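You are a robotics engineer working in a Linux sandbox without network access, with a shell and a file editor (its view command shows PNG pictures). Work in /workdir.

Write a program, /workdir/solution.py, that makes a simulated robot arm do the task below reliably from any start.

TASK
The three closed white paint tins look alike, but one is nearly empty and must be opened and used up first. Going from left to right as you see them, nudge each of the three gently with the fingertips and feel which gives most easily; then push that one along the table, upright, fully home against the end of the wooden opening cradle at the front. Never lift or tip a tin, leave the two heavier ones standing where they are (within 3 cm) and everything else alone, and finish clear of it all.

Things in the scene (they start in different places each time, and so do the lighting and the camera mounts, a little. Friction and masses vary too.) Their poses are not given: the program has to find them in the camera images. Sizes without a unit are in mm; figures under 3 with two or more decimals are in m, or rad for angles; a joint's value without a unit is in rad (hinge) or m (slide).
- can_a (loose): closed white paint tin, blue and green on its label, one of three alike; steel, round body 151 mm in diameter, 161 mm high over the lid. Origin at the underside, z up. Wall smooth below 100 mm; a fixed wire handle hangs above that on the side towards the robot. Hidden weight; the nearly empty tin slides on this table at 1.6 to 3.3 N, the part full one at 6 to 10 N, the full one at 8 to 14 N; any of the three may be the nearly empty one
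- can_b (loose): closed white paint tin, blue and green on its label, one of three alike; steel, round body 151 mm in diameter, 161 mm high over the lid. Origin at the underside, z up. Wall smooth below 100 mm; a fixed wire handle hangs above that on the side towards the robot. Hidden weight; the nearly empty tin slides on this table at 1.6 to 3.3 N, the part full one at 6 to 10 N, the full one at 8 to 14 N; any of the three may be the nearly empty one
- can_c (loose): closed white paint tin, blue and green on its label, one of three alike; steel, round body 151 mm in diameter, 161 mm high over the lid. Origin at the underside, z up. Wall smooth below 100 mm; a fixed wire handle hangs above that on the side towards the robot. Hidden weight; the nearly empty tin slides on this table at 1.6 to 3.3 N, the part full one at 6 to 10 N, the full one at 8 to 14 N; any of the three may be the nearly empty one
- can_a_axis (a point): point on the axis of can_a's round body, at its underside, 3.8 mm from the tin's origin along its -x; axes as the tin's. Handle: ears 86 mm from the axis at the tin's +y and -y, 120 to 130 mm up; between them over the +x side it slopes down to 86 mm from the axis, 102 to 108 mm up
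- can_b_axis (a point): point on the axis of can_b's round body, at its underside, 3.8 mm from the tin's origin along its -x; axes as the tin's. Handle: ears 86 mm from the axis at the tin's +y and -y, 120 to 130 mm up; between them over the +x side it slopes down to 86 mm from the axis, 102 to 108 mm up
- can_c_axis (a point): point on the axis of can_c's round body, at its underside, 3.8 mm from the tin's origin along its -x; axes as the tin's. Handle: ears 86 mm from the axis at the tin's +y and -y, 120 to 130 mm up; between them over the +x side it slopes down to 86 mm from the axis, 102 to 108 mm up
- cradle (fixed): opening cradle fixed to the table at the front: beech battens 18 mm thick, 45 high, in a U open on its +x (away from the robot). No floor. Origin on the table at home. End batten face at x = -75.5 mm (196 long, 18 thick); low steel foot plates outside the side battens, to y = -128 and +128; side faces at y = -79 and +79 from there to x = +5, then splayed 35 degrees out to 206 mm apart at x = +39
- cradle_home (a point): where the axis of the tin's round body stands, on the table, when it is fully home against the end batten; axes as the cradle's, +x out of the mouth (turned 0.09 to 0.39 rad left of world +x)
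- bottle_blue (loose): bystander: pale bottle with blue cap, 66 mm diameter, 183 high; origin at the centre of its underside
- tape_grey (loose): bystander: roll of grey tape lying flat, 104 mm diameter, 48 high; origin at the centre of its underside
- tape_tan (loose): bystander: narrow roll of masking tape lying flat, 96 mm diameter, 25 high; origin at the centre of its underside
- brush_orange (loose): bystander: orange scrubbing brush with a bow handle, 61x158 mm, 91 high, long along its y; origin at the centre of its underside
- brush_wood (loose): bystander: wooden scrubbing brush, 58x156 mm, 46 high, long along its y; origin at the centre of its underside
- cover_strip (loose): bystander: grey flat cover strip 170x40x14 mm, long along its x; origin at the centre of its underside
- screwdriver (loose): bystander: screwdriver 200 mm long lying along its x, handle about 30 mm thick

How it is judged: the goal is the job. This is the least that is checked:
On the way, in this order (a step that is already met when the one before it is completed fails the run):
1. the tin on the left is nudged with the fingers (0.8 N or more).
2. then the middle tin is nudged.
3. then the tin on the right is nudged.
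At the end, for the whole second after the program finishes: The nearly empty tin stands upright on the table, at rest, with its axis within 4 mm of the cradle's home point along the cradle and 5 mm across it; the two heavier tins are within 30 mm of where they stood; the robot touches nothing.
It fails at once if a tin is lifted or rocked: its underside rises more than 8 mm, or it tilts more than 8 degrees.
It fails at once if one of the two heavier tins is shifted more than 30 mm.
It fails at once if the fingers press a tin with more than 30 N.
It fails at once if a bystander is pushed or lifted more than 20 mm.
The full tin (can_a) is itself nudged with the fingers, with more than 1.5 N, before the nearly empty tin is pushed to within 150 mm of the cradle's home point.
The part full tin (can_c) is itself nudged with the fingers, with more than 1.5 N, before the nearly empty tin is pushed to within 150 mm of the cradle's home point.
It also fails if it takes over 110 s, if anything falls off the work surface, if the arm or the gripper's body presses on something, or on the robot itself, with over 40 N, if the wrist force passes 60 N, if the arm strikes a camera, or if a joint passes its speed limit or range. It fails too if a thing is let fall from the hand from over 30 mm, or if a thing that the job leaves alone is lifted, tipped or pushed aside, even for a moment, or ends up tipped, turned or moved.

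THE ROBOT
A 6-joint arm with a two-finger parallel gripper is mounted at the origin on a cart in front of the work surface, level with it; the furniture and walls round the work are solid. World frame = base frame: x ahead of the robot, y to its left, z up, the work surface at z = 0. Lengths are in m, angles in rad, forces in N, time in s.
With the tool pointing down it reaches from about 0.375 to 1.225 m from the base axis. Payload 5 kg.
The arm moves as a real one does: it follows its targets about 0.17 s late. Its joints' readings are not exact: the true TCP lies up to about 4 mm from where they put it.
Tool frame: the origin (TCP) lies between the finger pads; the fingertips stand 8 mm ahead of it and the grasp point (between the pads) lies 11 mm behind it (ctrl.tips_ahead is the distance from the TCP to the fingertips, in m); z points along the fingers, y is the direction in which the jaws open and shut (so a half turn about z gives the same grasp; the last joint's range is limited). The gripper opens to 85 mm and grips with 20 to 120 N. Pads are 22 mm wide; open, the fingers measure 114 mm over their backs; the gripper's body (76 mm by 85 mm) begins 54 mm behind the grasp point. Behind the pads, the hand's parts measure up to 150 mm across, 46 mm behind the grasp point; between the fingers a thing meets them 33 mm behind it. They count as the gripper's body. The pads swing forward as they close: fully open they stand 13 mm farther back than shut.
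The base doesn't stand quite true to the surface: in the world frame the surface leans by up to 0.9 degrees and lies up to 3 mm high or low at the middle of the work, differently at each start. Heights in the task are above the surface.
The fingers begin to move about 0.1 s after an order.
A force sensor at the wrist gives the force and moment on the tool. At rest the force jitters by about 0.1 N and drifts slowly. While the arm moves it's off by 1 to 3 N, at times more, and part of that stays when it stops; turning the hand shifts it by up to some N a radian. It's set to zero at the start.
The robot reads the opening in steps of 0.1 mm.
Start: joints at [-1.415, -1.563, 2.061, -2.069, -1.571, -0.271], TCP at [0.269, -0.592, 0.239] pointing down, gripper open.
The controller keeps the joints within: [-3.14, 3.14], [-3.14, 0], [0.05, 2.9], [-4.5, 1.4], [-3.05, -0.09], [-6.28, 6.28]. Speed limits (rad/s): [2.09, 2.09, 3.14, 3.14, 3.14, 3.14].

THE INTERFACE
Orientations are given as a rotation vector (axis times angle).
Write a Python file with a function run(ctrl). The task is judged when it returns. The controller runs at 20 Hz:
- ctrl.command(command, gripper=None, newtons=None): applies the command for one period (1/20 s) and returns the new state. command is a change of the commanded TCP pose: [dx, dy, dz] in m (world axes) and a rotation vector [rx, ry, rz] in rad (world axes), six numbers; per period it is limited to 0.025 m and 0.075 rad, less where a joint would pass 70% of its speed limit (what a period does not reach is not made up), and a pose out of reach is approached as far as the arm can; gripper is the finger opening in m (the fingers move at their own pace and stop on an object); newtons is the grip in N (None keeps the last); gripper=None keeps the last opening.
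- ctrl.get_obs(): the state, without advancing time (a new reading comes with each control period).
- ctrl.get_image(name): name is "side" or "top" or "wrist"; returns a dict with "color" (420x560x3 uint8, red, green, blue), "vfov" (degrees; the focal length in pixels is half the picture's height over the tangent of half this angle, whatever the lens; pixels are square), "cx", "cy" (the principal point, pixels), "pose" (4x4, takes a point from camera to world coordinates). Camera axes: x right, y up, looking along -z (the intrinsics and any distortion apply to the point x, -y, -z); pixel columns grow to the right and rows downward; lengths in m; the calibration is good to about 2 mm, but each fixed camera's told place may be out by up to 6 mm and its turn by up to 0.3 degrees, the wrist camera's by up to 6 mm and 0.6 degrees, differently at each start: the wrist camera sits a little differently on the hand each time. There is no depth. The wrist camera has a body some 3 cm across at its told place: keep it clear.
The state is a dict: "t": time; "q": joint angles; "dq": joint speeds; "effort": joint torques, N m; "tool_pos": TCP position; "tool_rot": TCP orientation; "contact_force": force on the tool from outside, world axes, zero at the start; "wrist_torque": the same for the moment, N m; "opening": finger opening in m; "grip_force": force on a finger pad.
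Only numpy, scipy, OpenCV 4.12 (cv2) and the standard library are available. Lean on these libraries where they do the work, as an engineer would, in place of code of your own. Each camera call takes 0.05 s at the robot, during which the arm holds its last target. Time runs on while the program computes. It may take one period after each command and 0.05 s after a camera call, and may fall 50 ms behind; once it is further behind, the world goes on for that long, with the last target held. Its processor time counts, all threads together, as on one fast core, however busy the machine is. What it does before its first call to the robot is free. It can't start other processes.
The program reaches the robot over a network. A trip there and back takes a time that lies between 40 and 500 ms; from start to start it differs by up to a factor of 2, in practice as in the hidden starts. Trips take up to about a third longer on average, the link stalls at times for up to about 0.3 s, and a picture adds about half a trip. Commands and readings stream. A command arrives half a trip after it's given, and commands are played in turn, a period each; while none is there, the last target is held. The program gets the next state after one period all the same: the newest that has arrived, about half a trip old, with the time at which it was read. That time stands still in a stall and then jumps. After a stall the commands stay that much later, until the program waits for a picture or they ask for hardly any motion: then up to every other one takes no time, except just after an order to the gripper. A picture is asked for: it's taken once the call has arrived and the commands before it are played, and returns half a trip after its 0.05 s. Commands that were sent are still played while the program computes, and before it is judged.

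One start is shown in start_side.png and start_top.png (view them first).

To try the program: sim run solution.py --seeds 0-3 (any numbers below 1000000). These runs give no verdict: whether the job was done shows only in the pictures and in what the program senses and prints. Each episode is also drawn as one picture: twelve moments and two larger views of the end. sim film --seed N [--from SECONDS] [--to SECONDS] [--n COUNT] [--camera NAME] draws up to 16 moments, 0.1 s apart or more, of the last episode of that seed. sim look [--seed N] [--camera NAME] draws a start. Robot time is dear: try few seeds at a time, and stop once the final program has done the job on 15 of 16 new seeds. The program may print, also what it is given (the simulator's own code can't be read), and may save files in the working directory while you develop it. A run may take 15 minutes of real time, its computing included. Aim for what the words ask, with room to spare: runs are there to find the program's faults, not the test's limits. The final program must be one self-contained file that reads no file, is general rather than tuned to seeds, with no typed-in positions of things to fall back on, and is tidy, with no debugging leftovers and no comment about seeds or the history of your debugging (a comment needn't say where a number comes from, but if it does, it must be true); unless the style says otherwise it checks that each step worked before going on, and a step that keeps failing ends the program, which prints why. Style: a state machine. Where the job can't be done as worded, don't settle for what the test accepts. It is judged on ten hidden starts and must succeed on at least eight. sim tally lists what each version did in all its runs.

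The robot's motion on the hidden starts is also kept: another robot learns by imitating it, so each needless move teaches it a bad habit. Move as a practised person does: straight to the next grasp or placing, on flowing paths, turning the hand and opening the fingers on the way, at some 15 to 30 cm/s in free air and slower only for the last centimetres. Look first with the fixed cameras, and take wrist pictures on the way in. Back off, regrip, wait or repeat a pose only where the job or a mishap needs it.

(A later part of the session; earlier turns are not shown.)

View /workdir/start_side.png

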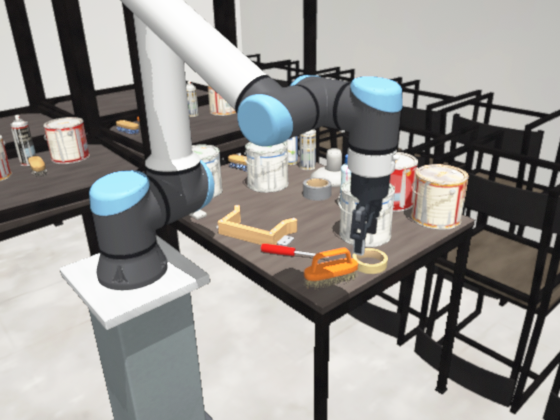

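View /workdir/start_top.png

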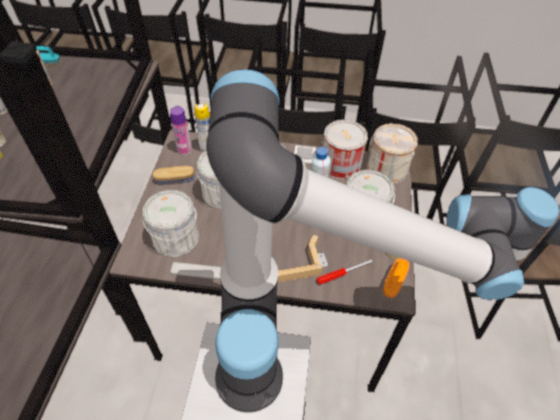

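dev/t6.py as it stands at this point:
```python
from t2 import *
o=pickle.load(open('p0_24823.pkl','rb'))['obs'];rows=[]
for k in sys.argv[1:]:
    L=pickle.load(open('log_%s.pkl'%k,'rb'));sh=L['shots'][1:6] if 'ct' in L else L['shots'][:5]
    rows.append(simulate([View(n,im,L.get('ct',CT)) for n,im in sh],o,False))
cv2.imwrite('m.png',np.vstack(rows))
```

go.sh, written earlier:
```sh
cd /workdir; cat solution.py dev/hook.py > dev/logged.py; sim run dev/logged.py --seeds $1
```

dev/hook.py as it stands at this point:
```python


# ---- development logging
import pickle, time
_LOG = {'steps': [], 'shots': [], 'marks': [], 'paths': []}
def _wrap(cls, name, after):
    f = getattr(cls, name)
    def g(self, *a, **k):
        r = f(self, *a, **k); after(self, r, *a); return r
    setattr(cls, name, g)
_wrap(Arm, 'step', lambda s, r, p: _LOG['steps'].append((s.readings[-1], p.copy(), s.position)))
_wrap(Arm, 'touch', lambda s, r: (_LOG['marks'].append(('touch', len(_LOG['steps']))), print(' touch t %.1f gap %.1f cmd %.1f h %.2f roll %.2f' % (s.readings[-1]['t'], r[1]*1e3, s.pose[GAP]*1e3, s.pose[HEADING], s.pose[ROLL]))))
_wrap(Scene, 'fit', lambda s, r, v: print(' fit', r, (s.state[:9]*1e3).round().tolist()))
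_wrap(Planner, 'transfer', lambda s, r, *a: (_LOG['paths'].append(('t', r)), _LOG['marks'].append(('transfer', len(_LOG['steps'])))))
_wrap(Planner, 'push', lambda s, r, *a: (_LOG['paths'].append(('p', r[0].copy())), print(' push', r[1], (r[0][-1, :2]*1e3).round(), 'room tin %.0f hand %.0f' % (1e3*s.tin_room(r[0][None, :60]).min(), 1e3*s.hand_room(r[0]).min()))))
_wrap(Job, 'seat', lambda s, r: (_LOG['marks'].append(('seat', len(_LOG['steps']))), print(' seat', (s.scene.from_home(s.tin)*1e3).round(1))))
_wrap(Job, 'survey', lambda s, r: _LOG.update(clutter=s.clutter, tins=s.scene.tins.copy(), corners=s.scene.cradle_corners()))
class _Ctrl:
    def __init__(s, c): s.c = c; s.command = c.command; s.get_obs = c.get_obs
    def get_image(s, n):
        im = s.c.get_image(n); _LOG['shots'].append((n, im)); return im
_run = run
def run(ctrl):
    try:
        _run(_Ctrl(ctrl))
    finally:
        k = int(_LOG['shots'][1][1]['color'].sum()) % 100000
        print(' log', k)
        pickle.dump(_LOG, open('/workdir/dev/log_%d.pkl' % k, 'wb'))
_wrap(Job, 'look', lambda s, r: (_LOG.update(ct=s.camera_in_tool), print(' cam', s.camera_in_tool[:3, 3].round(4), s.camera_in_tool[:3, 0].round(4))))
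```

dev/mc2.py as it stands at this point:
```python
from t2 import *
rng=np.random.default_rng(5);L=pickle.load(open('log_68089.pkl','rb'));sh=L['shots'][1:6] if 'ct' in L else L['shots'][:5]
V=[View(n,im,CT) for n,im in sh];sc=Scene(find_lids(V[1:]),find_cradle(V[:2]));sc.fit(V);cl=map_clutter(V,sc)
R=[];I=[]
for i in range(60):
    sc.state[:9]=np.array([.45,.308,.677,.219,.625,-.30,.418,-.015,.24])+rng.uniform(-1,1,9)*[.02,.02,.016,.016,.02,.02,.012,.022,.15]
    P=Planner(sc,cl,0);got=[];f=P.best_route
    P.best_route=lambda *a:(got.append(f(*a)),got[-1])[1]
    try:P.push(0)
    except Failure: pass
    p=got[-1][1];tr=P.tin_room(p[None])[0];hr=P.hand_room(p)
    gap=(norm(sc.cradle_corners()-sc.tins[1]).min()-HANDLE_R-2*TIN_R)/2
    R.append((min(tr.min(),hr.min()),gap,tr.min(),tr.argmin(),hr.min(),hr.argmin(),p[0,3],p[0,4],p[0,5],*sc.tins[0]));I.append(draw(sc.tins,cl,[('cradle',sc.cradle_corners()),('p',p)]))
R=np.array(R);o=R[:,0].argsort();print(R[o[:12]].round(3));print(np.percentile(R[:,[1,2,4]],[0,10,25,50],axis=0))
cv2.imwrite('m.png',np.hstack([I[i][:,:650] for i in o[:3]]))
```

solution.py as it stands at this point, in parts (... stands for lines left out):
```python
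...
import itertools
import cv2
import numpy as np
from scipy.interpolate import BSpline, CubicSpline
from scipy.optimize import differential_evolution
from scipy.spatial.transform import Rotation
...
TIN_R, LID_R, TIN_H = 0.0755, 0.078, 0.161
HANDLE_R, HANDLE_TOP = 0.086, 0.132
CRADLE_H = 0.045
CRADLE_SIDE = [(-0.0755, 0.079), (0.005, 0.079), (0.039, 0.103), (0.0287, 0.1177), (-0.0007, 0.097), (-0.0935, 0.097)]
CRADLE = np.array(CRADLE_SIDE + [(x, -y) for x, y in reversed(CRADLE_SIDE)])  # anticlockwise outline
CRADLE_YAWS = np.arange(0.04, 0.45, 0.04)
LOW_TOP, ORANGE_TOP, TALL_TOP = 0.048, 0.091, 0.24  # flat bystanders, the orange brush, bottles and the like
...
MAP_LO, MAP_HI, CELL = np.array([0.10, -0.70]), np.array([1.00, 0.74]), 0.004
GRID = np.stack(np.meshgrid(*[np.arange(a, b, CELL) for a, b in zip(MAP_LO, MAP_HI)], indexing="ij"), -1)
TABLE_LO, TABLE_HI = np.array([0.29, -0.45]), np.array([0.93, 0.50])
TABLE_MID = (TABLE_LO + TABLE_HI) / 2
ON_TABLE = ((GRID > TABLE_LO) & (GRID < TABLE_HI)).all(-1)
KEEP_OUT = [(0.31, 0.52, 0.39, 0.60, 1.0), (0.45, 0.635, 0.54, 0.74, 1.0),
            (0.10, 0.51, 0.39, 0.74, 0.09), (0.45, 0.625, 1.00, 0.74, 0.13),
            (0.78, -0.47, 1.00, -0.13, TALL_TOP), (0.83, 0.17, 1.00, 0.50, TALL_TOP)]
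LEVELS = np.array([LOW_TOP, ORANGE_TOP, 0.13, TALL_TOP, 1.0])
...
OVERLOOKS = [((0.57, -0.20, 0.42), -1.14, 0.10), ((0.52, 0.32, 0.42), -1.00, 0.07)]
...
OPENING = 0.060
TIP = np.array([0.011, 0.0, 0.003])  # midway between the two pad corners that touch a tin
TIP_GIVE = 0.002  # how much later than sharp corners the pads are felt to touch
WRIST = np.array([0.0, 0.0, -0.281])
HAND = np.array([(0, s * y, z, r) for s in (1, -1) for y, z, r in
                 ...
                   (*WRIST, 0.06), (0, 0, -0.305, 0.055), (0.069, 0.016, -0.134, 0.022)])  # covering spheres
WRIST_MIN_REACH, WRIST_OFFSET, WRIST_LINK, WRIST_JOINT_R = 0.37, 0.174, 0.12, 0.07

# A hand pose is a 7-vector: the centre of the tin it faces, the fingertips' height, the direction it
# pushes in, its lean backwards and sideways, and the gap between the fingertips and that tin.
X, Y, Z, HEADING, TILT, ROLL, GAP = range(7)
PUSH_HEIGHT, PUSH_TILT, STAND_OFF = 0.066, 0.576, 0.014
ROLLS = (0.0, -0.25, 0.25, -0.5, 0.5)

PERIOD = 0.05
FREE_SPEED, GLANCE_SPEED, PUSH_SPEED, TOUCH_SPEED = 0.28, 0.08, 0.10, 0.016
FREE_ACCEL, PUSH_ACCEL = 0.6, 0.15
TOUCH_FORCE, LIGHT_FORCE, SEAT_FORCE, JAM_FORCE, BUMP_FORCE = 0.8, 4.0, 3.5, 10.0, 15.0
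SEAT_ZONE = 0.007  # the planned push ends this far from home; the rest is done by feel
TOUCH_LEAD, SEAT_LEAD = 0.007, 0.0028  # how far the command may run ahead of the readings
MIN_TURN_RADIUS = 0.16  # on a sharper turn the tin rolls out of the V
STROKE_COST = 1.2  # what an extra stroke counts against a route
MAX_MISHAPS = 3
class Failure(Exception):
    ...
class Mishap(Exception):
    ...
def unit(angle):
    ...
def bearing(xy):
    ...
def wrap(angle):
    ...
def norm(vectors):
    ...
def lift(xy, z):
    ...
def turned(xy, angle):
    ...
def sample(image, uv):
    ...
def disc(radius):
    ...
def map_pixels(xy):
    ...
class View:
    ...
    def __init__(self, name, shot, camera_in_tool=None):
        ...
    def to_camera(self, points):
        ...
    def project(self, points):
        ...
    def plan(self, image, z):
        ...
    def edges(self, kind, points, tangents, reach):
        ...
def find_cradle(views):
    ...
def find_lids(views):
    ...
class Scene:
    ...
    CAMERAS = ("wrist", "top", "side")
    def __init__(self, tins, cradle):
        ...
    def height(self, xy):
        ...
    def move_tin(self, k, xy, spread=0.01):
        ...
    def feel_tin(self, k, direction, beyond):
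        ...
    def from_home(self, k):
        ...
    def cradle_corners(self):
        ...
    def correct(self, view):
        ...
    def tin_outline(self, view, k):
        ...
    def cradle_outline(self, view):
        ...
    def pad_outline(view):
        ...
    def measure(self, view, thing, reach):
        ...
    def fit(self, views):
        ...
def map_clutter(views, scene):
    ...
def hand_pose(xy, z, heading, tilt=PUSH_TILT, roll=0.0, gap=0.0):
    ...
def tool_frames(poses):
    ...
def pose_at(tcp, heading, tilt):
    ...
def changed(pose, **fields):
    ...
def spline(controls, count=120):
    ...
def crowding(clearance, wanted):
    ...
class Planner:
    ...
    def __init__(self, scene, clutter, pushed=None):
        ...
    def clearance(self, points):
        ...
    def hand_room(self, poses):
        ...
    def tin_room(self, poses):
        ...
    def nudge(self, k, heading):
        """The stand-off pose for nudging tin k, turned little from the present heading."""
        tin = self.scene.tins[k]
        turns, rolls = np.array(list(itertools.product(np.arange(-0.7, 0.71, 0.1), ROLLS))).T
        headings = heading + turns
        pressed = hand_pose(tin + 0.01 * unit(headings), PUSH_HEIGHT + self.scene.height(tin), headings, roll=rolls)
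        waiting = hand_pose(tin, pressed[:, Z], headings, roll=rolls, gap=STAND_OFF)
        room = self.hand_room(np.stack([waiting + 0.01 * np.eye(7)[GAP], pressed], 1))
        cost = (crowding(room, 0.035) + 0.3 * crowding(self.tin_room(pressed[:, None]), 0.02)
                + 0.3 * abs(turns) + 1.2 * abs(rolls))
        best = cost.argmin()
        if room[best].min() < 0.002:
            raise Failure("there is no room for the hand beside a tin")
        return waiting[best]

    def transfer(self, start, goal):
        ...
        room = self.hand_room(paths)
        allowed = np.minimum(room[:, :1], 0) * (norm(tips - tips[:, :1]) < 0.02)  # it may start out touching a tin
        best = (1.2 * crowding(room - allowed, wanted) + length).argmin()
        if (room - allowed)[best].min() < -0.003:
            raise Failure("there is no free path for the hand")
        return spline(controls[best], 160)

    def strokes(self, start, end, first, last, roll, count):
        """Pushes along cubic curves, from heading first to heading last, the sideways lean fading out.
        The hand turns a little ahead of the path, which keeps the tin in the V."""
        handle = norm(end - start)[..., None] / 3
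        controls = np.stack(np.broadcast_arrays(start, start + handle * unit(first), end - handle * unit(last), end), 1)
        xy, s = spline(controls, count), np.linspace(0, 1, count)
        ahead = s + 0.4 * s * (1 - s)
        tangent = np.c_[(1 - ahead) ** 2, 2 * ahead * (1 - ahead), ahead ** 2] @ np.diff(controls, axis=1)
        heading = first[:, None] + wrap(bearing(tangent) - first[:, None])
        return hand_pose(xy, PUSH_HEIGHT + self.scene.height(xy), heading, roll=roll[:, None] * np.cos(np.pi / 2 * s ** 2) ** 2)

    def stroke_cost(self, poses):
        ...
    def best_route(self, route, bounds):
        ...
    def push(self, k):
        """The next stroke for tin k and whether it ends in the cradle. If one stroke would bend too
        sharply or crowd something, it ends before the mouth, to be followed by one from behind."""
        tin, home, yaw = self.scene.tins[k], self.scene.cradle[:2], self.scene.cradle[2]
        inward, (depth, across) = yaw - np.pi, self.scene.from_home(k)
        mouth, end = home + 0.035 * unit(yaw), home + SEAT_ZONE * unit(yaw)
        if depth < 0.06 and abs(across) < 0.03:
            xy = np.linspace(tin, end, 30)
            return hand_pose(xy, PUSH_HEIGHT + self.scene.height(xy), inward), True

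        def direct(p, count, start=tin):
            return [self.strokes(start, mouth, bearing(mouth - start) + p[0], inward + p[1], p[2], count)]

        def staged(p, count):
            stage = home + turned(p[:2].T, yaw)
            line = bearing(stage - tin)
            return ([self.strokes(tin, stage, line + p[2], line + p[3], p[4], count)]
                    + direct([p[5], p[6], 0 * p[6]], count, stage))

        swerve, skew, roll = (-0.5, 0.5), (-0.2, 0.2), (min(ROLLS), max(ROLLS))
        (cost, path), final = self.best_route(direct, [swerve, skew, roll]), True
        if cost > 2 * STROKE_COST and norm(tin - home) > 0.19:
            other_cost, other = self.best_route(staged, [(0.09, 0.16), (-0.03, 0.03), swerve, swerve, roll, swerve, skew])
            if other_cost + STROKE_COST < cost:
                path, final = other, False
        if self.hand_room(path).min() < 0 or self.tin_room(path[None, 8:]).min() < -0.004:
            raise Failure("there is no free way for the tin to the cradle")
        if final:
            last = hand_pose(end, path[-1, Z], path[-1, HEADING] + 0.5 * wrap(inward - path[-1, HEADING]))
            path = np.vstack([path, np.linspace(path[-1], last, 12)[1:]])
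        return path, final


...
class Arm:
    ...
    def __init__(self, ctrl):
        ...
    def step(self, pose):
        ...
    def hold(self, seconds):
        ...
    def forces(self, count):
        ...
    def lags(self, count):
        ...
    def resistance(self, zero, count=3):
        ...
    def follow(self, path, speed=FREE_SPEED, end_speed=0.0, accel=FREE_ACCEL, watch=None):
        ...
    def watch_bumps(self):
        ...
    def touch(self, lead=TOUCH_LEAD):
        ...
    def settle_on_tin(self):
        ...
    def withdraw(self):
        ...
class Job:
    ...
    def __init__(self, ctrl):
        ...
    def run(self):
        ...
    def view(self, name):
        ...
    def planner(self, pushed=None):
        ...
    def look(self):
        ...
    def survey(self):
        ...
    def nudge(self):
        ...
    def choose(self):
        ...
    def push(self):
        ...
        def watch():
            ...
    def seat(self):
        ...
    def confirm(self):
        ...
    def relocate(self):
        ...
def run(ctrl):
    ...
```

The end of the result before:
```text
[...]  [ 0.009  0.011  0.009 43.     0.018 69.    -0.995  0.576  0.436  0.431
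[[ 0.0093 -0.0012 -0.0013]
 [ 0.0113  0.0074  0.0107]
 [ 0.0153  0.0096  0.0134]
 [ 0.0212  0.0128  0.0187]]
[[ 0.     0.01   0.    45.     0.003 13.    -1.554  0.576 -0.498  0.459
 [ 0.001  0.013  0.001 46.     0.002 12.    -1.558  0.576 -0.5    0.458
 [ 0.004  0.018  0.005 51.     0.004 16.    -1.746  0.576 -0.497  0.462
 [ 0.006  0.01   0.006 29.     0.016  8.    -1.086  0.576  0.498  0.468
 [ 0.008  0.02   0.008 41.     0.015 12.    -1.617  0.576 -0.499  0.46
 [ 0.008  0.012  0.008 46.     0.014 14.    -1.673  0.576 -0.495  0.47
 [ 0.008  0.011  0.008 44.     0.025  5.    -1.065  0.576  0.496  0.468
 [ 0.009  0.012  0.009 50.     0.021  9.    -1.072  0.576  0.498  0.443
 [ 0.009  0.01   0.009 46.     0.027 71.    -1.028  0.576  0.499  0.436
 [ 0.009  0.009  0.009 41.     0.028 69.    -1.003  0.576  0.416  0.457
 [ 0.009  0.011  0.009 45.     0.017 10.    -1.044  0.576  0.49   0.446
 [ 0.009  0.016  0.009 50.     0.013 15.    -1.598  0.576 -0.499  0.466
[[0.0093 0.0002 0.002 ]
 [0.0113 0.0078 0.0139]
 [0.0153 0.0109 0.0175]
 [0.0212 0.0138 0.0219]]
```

```bash
cd /workdir; sed -i 's/if self.hand_room(path).min() < 0 or/if self.hand_room(path).min() < -0.003 or/' solution.py; bash dev/go.sh 10-15
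```

```text
seed 10: stopped at 24.87 s: the program stopped with an error, or used up its computing time (24.87 s, 0.14 s of it while the program computed)
  peaks (forces smoothed over 0.04 s; joint_speed as a share of its limit): {'wrist_N': 9.21, 'joint_speed': 0.37}
  printed:
    Traceback (most recent call last):
      File "/workdir/dev/logged.py", line 815, in run
        _run(_Ctrl(ctrl))
        ~~~~^^^^^^^^^^^^^
      File "/workdir/dev/logged.py", line 788, in run
        Job(ctrl).run()
        ~~~~~~~~~~~~~^^
      File "/workdir/dev/logged.py", line 643, in run
        state = state()
      File "/workdir/dev/logged.py", line 727, in push
        self.free_force, _ = self.arm.touch(SEAT_LEAD if near_home else TOUCH_LEAD)
                             ~~~~~~~~~~~~~~^^^^^^^^^^^^^^^^^^^^^^^^^^^^^^^^^^^^^^^^
      File "/workdir/dev/logged.py", line 799, in g
        r = f(self, *a, **k); after(self, r, *a); return r
                              ~~~~~^^^^^^^^^^^^^
    TypeError: <lambda>() takes 2 positional arguments but 3 were given
     cam [ 0.0693  0.016  -0.1344] [3.e-04 1.e+00 8.e-04]
     fit [174 120 181 276] [462.0, 312.0, 680.0, 215.0, 619.0, -289.0, 420.0, -4.0, 123.0]
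     touch t 10.4 gap 1.2 cmd -6.1 h -0.50 roll 0.00
     touch t 14.8 gap -2.6 cmd -10.0 h -1.20 roll -0.25
     touch t 19.8 gap -0.5 cmd -7.8 h -1.20 roll 0.00
    Sliding forces, left to right: 6.0, 1.8, 8.6 N.
     push True [426.  -4.] room tin 28 hand 28
     log 4074
seed 11: stopped at 24.78 s: the program stopped with an error, or used up its computing time (24.78 s, 0.33 s of it while the program computed)
  peaks (forces smoothed over 0.04 s; joint_speed as a share of its limit): {'wrist_N': 11.01, 'joint_speed': 0.33}
  printed:
    Traceback (most recent call last):
      File "/workdir/dev/logged.py", line 815, in run
        _run(_Ctrl(ctrl))
        ~~~~^^^^^^^^^^^^^
      File "/workdir/dev/logged.py", line 788, in run
        Job(ctrl).run()
        ~~~~~~~~~~~~~^^
      File "/workdir/dev/logged.py", line 643, in run
        state = state()
      File "/workdir/dev/logged.py", line 727, in push
        self.free_force, _ = self.arm.touch(SEAT_LEAD if near_home else TOUCH_LEAD)
                             ~~~~~~~~~~~~~~^^^^^^^^^^^^^^^^^^^^^^^^^^^^^^^^^^^^^^^^
      File "/workdir/dev/logged.py", line 799, in g
        r = f(self, *a, **k); after(self, r, *a); return r
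                              ~~~~~^^^^^^^^^^^^^
    TypeError: <lambda>() takes 2 positional arguments but 3 were given
     cam [ 0.0693  0.016  -0.1344] [3.e-04 1.e+00 8.e-04]
     fit [152 114 196 283] [430.0, 308.0, 686.0, 219.0, 616.0, -291.0, 401.0, -18.0, 363.0]
     touch t 9.7 gap 0.4 cmd -5.8 h -0.60 roll 0.00
     touch t 14.1 gap -2.2 cmd -9.5 h -1.10 roll 0.00
     touch t 19.3 gap -1.5 cmd -8.4 h -1.10 roll 0.00
    Sliding forces, left to right: 2.1, 6.8, 10.2 N.
     push True [408. -16.] room tin 11 hand 24
     log 51757
seed 12: stopped at 23.98 s: the program stopped with an error, or used up its computing time (23.98 s, 0.13 s of it while the program computed)
  peaks (forces smoothed over 0.04 s; joint_speed as a share of its limit): {'wrist_N': 9.16, 'joint_speed': 0.44}
  printed:
    Traceback (most recent call last):
      File "/workdir/dev/logged.py", line 815, in run
        _run(_Ctrl(ctrl))
        ~~~~^^^^^^^^^^^^^
      File "/workdir/dev/logged.py", line 788, in run
        Job(ctrl).run()
        ~~~~~~~~~~~~~^^
      File "/workdir/dev/logged.py", line 643, in run
        state = state()
      File "/workdir/dev/logged.py", line 727, in push
        self.free_force, _ = self.arm.touch(SEAT_LEAD if near_home else TOUCH_LEAD)
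                             ~~~~~~~~~~~~~~^^^^^^^^^^^^^^^^^^^^^^^^^^^^^^^^^^^^^^^^
      File "/workdir/dev/logged.py", line 799, in g
        r = f(self, *a, **k); after(self, r, *a); return r
                              ~~~~~^^^^^^^^^^^^^
    TypeError: <lambda>() takes 2 positional arguments but 3 were given
     cam [ 0.0693  0.016  -0.1344] [3.e-04 1.e+00 8.e-04]
     fit [175 117 146 280] [439.0, 335.0, 674.0, 216.0, 635.0, -291.0, 407.0, -33.0, 227.0]
     touch t 9.7 gap 0.7 cmd -5.6 h -0.50 roll 0.00
     touch t 13.8 gap 0.8 cmd -6.3 h 0.20 roll 0.25
     touch t 18.3 gap -4.5 cmd -10.9 h 0.10 roll 0.00
    Sliding forces, left to right: 6.6, 1.8, 8.4 N.
     push True [414. -30.] room tin 30 hand 29
     log 420
seed 13: stopped at 24.59 s: the program stopped with an error, or used up its computing time (24.59 s, 0.14 s of it while the program computed)
  peaks (forces smoothed over 0.04 s; joint_speed as a share of its limit): {'wrist_N': 9.45, 'joint_speed': 0.35}
  printed:
    Traceback (most recent call last):
      File "/workdir/dev/logged.py", line 815, in run
        _run(_Ctrl(ctrl))
        ~~~~^^^^^^^^^^^^^
      File "/workdir/dev/logged.py", line 788, in run
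        Job(ctrl).run()
        ~~~~~~~~~~~~~^^
      File "/workdir/dev/logged.py", line 643, in run
        state = state()
      File "/workdir/dev/logged.py", line 727, in push
        self.free_force, _ = self.arm.touch(SEAT_LEAD if near_home else TOUCH_LEAD)
                             ~~~~~~~~~~~~~~^^^^^^^^^^^^^^^^^^^^^^^^^^^^^^^^^^^^^^^^
      File "/workdir/dev/logged.py", line 799, in g
        r = f(self, *a, **k); after(self, r, *a); return r
                              ~~~~~^^^^^^^^^^^^^
    TypeError: <lambda>() takes 2 positional arguments but 3 were given
     cam [ 0.0693  0.016  -0.1344] [3.e-04 1.e+00 8.e-04]
     fit [179 128 154 283] [457.0, 331.0, 665.0, 233.0, 635.0, -290.0, 411.0, -9.0, 239.0]
     touch t 9.8 gap 1.5 cmd -5.0 h -0.50 roll 0.00
     touch t 14.1 gap 0.9 cmd -6.3 h -1.20 roll -0.25
     touch t 19.2 gap 1.5 cmd -5.8 h -1.20 roll 0.00
    Sliding forces, left to right: 5.9, 1.8, 9.2 N.
     push True [417.  -6.] room tin 32 hand 28
     log 53460
seed 14: stopped at 26.02 s: the program stopped with an error, or used up its computing time (26.02 s, 0.32 s of it while the program computed)
  peaks (forces smoothed over 0.04 s; joint_speed as a share of its limit): {'wrist_N': 10.6, 'joint_speed': 0.32}
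  printed:
    Traceback (most recent call last):
      File "/workdir/dev/logged.py", line 815, in run
        _run(_Ctrl(ctrl))
        ~~~~^^^^^^^^^^^^^
      File "/workdir/dev/logged.py", line 788, in run
        Job(ctrl).run()
        ~~~~~~~~~~~~~^^
      File "/workdir/dev/logged.py", line 643, in run
        state = state()
      File "/workdir/dev/logged.py", line 727, in push
        self.free_force, _ = self.arm.touch(SEAT_LEAD if near_home else TOUCH_LEAD)
                             ~~~~~~~~~~~~~~^^^^^^^^^^^^^^^^^^^^^^^^^^^^^^^^^^^^^^^^
      File "/workdir/dev/logged.py", line 799, in g
        r = f(self, *a, **k); after(self, r, *a); return r
                              ~~~~~^^^^^^^^^^^^^
    TypeError: <lambda>() takes 2 positional arguments but 3 were given
     cam [ 0.0693  0.016  -0.1344] [3.e-04 1.e+00 8.e-04]
     fit [152 115 195 286] [439.0, 307.0, 667.0, 240.0, 624.0, -303.0, 406.0, 5.0, 108.0]
     touch t 10.2 gap 1.2 cmd -5.9 h -0.60 roll 0.00
     touch t 14.8 gap -3.2 cmd -10.3 h -1.20 roll 0.00
     touch t 20.2 gap -1.8 cmd -9.2 h -1.20 roll 0.00
    Sliding forces, left to right: 2.0, 5.9, 9.3 N.
     push False [561.  26.] room tin 13 hand 24
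     log 72692
seed 15: stopped at 26.41 s: the program stopped with an error, or used up its computing time (26.41 s, 0.32 s of it while the program computed)
  peaks (forces smoothed over 0.04 s; joint_speed as a share of its limit): {'wrist_N': 9.02, 'joint_speed': 0.49}
  printed:
    Traceback (most recent call last):
      File "/workdir/dev/logged.py", line 815, in run
        _run(_Ctrl(ctrl))
        ~~~~^^^^^^^^^^^^^
      File "/workdir/dev/logged.py", line 788, in run
        Job(ctrl).run()
        ~~~~~~~~~~~~~^^
      File "/workdir/dev/logged.py", line 643, in run
        state = state()
      File "/workdir/dev/logged.py", line 727, in push
        self.free_force, _ = self.arm.touch(SEAT_LEAD if near_home else TOUCH_LEAD)
                             ~~~~~~~~~~~~~~^^^^^^^^^^^^^^^^^^^^^^^^^^^^^^^^^^^^^^^^
      File "/workdir/dev/logged.py", line 799, in g
        r = f(self, *a, **k); after(self, r, *a); return r
                              ~~~~~^^^^^^^^^^^^^
    TypeError: <lambda>() takes 2 positional arguments but 3 were given
     cam [ 0.0693  0.016  -0.1344] [3.e-04 1.e+00 8.e-04]
     fit [157 124 178 269] [445.0, 315.0, 669.0, 214.0, 628.0, -291.0, 415.0, -5.0, 265.0]
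     touch t 11.1 gap -1.2 cmd -8.7 h -0.60 roll 0.00
     touch t 15.7 gap -3.4 cmd -10.8 h -1.30 roll 0.00
     touch t 21.1 gap -3.0 cmd -10.3 h -1.30 roll 0.00
    Sliding forces, left to right: 8.5, 5.9, 1.9 N.
     push False [562.   8.] room tin 31 hand 33
     log 33856
seed 10 drawn, picture: /workdir/pics/film_16_10.png
seed 11 drawn, picture: /workdir/pics/film_16_11.png
seed 12 drawn, picture: /workdir/pics/film_16_12.png
seed 13 drawn, picture: /workdir/pics/film_16_13.png
seed 14 drawn, picture: /workdir/pics/film_16_14.png
seed 15 drawn, picture: /workdir/pics/film_16_15.png
6 run
```

```bash
cd /workdir; sed -i "s/_wrap(Arm, 'touch', lambda s, r:/_wrap(Arm, 'touch', lambda s, r, *a:/" dev/hook.py; python3 - <<'E'
s=open('solution.py').read()
def rep(a,b):
    global s
    assert s.count(a)==1,(a,s.count(a)); s=s.replace(a,b)
rep('''def strokes(self, start, end, first, last, roll, count):
        """Pushes along cubic curves, from heading first to heading last, the sideways lean fading out.
        The hand turns a little ahead of the path, which keeps the tin in the V."""''','''def strokes(self, start, end, first, last, roll, count):
        """Pushes along cubic curves, from direction first to direction last. The hand turns a little ahead
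        of the path, which keeps the tin in the V. To pass an obstacle it may start out leaning sideways
        (roll), and if it leans far it also swings a little to that side."""''')
rep('''        return hand_pose(xy, PUSH_HEIGHT + self.scene.height(xy), heading, roll=roll[:, None] * np.cos(np.pi / 2 * s ** 2) ** 2)
''','''        heading += MAX_SWING * (roll[:, None] / max(ROLLS)) ** 3 * np.cos(np.pi / 2 * s) ** 2
        return hand_pose(xy, PUSH_HEIGHT + self.scene.height(xy), heading,
                         roll=roll[:, None] * np.cos(np.pi / 2 * s ** 2) ** 2)
''')
rep("ROLLS = (0.0, -0.25, 0.25, -0.5, 0.5)","ROLLS, MAX_SWING = (0.0, -0.25, 0.25, -0.5, 0.5), 0.18")
rep('''        """The stand-off pose for nudging tin k, turned little from the present heading."""''','''        """The stand-off pose for nudging tin k rightwards, turned little from the present heading."""''')
rep('''        turns, rolls = np.array(list(itertools.product(np.arange(-0.7, 0.71, 0.1), ROLLS))).T
        headings = heading + turns
''','''        headings, rolls = np.array(list(itertools.product(np.arange(-2.0, -0.25, 0.1), ROLLS))).T
''')
rep("0.3 * abs(turns)","0.3 * abs(wrap(headings - heading))")
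open('solution.py','w').write(s)
E
cd dev; sed -i 's/\[.45,.308,.677,.219/[.449,.318,.677,.219/' mc2.py; OPENBLAS_NUM_THREADS=1 python3 mc2.py | grep -v '^   0';  OPENBLAS_NUM_THREADS=1 python3 t6.py 51757 420 53460 4074 | cut -c1-190
```

View /workdir/dev/m.png

```text
[[ 0.006  0.01   0.006 46.     0.022 71.    -1.627  0.576 -0.497  0.458
 [ 0.007  0.01   0.007 45.     0.028 65.    -1.057  0.576  0.494  0.467
 [ 0.009  0.011  0.009 46.     0.026 74.    -1.028  0.576  0.492  0.445
 [ 0.009  0.01   0.009 46.     0.022 72.    -0.996  0.576  0.445  0.435
 [ 0.009  0.009  0.009 40.     0.025 71.    -0.948  0.576  0.425  0.456
 [ 0.01   0.011  0.01  50.     0.026 73.    -0.953  0.576  0.469  0.43
 [ 0.01   0.011  0.01  37.     0.021  0.    -1.077  0.576  0.499  0.467
 [ 0.01   0.012  0.01  47.     0.021 62.    -1.664  0.576 -0.473  0.469
 [ 0.01   0.013  0.01  51.     0.017 63.    -1.632  0.576 -0.485  0.457
 [ 0.01   0.013  0.01  50.     0.027 71.    -0.892  0.576  0.459  0.445
 [ 0.011  0.012  0.011 40.     0.03   3.    -1.045  0.576  0.467  0.442
 [ 0.011  0.018  0.011 51.     0.021 10.    -1.614  0.576 -0.465  0.461
[[0.0093 0.0059 0.0173]
 [0.0113 0.0098 0.0222]
 [0.0153 0.0115 0.0264]
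 [0.0212 0.0172 0.0283]]
fit 0.102940058 0.02385169499999995 [152 114 196 283] [ 0.4302  0.3085  0.6864  0.2187  0.616  -0.291 ] [ 0.4013 -0.0178  0.3628] [ 0.0003  0.0002 -0.0096]
 nudge 0 [-0.6    0.576  0.   ] room 0.048 cpu 0.00 T[2.1s top 0.42 gap 0.050 room 0.004 mid 0.030 cpu 0.02]
 nudge 1 [-1.1    0.576  0.   ] room 0.035 cpu 0.00 T[2.5s top 0.20 gap 0.050 room -0.009 mid 0.023 cpu 0.02]
 nudge 2 [-1.1    0.576  0.   ] room 0.096 cpu 0.00 T[3.2s top 0.21 gap 0.075 room -0.009 mid 0.025 cpu 0.02]
  push 0 True h [-0.99 -2.68] roll 0.394265711840588 end [ 0.007 -0.   ] R 0.14 tin 0.009 hand 0.025 cpu 0.27 T[3.7s top 0.24 gap 0.075 room -0.009 mid 0.031 cpu 0.02]
  push 1 True h [-2.05 -2.82] roll 0.22926659375395508 end [ 0.007 -0.   ] R 0.33 tin 0.010 hand 0.028 cpu 0.06 T[3.3s top 0.24 gap 0.050 room -0.009 mid 0.016 cpu 0.02]
  push 2 False h [1.77 1.76] roll -0.002611801344333642 end [ 0.154 -0.028] R 3.67 tin 0.025 hand 0.051 cpu 0.24 T[3.2s top 0.10 gap 0.050 room -0.009 mid 0.032 cpu 0.04]
  push 2 True h [3.25 3.42] roll -5.0679904131878395e-05 end [ 0.007 -0.   ] R 0.33 tin 0.008 hand 0.031 cpu 0.06 T[2.3s top 0.10 gap 0.030 room -0.009 mid 0.016 cpu 0.02]
fit 0.10701073599999988 0.024616927000000288 [175 117 146 280] [ 0.4387  0.3353  0.6743  0.2157  0.635  -0.2907] [ 0.4067 -0.0325  0.2274] [ 0.001   0.0049 -0.0101]
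 nudge 0 [-0.5    0.576  0.   ] room 0.048 cpu 0.00 T[2.1s top 0.42 gap 0.050 room 0.004 mid 0.029 cpu 0.02]
 nudge 1 [-1.3    0.576  0.   ] room 0.035 cpu 0.00 T[2.6s top 0.20 gap 0.050 room -0.009 mid 0.025 cpu 0.02]
 nudge 2 [-1.3    0.576  0.   ] room 0.070 cpu 0.00 T[3.2s top 0.21 gap 0.075 room -0.009 mid 0.023 cpu 0.02]
  push 0 False h [-0.95 -1.58] roll 0.4646697271443815 end [ 0.111 -0.01 ] R 0.37 tin 0.018 hand 0.022 cpu 0.26 T[3.8s top 0.24 gap 0.075 room -0.009 mid 0.019 cpu 0.02]
  push 0 True h [-3.11 -2.95] roll -0.052384212873365865 end [ 0.007 -0.   ] R 0.29 tin 0.009 hand 0.025 cpu 0.06 T[2.1s top 0.07 gap 0.030 room -0.009 mid 0.011 cpu 0.02]
  push 1 True h [-2.   -2.89] roll 0.07178252276730801 end [ 0.007 -0.   ] R 0.37 tin 0.011 hand 0.028 cpu 0.05 T[3.3s top 0.24 gap 0.050 room -0.009 mid 0.021 cpu 0.02]
  push 2 False h [1.84 2.24] roll 0.0036349305222266315 end [0.106 0.006] R 0.64 tin 0.023 hand 0.039 cpu 0.26 T[3.4s top 0.10 gap 0.050 room -0.009 mid 0.032 cpu 0.03]
  push 2 True h [3.51 3.39] roll 0.002209814627876505 end [ 0.007 -0.   ] R 0.38 tin 0.009 hand 0.028 cpu 0.06 T[1.8s top 0.07 gap 0.030 room -0.009 mid 0.016 cpu 0.02]
fit 0.10542246300000002 0.033908995 [179 128 154 283] [ 0.4573  0.331   0.6652  0.2327  0.6354 -0.2904] [ 0.4107 -0.0091  0.2389] [ 0.0017 -0.0067 -0.0039]
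 nudge 0 [-0.5    0.576  0.   ] room 0.037 cpu 0.00 T[2.1s top 0.42 gap 0.050 room 0.004 mid 0.029 cpu 0.02]
 nudge 1 [-1.8    0.576  0.   ] room 0.031 cpu 0.00 T[2.7s top 0.20 gap 0.050 room -0.009 mid 0.019 cpu 0.02]
 nudge 2 [-1.4    0.576  0.   ] room 0.032 cpu 0.00 T[3.3s top 0.21 gap 0.075 room -0.009 mid 0.020 cpu 0.02]
  push 0 False h [-1.61 -0.96] roll -0.4514680404090512 end [ 0.16  -0.011] R 0.45 tin 0.014 hand 0.025 cpu 0.24 T[3.7s top 0.24 gap 0.050 room -0.009 mid 0.014 cpu 0.02]
  push 0 True h [-3.   -2.94] roll 0.00017707556986568118 end [0.007 0.   ] R 0.77 tin 0.010 hand 0.030 cpu 0.06 T[2.6s top 0.17 gap 0.030 room -0.009 mid 0.016 cpu 0.02]
  push 1 True h [-2.   -2.85] roll 7.030695683118982e-05 end [0.007 0.   ] R 0.38 tin 0.010 hand 0.029 cpu 0.05 T[3.3s top 0.20 gap 0.075 room -0.009 mid 0.020 cpu 0.02]
  push 2 False h [1.78 1.78] roll 0.0005787303639288588 end [ 0.153 -0.014] R 1.72 tin 0.037 hand 0.041 cpu 0.24 T[3.5s top 0.10 gap 0.050 room -0.009 mid 0.032 cpu 0.04]
  push 2 True h [3.24 3.34] roll -2.2661890983044497e-05 end [0.007 0.   ] R 0.63 tin 0.010 hand 0.037 cpu 0.06 T[2.3s top 0.10 gap 0.030 room -0.009 mid 0.016 cpu 0.02]
fit 0.11675812500000049 0.0349081869999992 [174 120 181 276] [ 0.462   0.3117  0.6798  0.2149  0.619  -0.289 ] [ 0.4198 -0.004   0.1233] [ 0.0013 -0.007   0.0008]
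 nudge 0 [-0.5    0.576  0.   ] room 0.049 cpu 0.00 T[2.1s top 0.42 gap 0.050 room 0.004 mid 0.033 cpu 0.02]
 nudge 1 [-1.8    0.576  0.   ] room 0.042 cpu 0.00 T[2.7s top 0.21 gap 0.050 room -0.009 mid 0.026 cpu 0.02]
 nudge 2 [-1.5    0.576  0.   ] room 0.036 cpu 0.00 T[3.2s top 0.21 gap 0.075 room -0.009 mid 0.020 cpu 0.02]
  push 0 False h [-1.02 -1.04] roll 0.4831748109892283 end [ 0.151 -0.001] R 0.36 tin 0.008 hand 0.026 cpu 0.26 T[3.6s top 0.24 gap 0.050 room -0.009 mid 0.016 cpu 0.02]
  push 0 True h [-3.09 -2.98] roll -0.0007900535959192712 end [ 0.007 -0.   ] R 0.67 tin 0.008 hand 0.028 cpu 0.07 T[2.8s top 0.17 gap 0.030 room -0.009 mid 0.016 cpu 0.02]
  push 1 True h [-2.03 -2.97] roll 0.1056469842076907 end [ 0.007 -0.   ] R 0.31 tin 0.010 hand 0.028 cpu 0.06 T[3.3s top 0.24 gap 0.050 room -0.009 mid 0.020 cpu 0.02]
  push 2 False h [1.71 1.8 ] roll 0.0013793428086501525 end [ 0.152 -0.004] R 1.89 tin 0.040 hand 0.032 cpu 0.27 T[3.5s top 0.10 gap 0.050 room -0.009 mid 0.032 cpu 0.04]
  push 2 True h [3.21 3.27] roll 0.0001123945368946 end [ 0.007 -0.   ] R 1.65 tin 0.008 hand 0.030 cpu 0.07 T[2.2s top 0.10 gap 0.030 room -0.009 mid 0.016 cpu 0.02]
```

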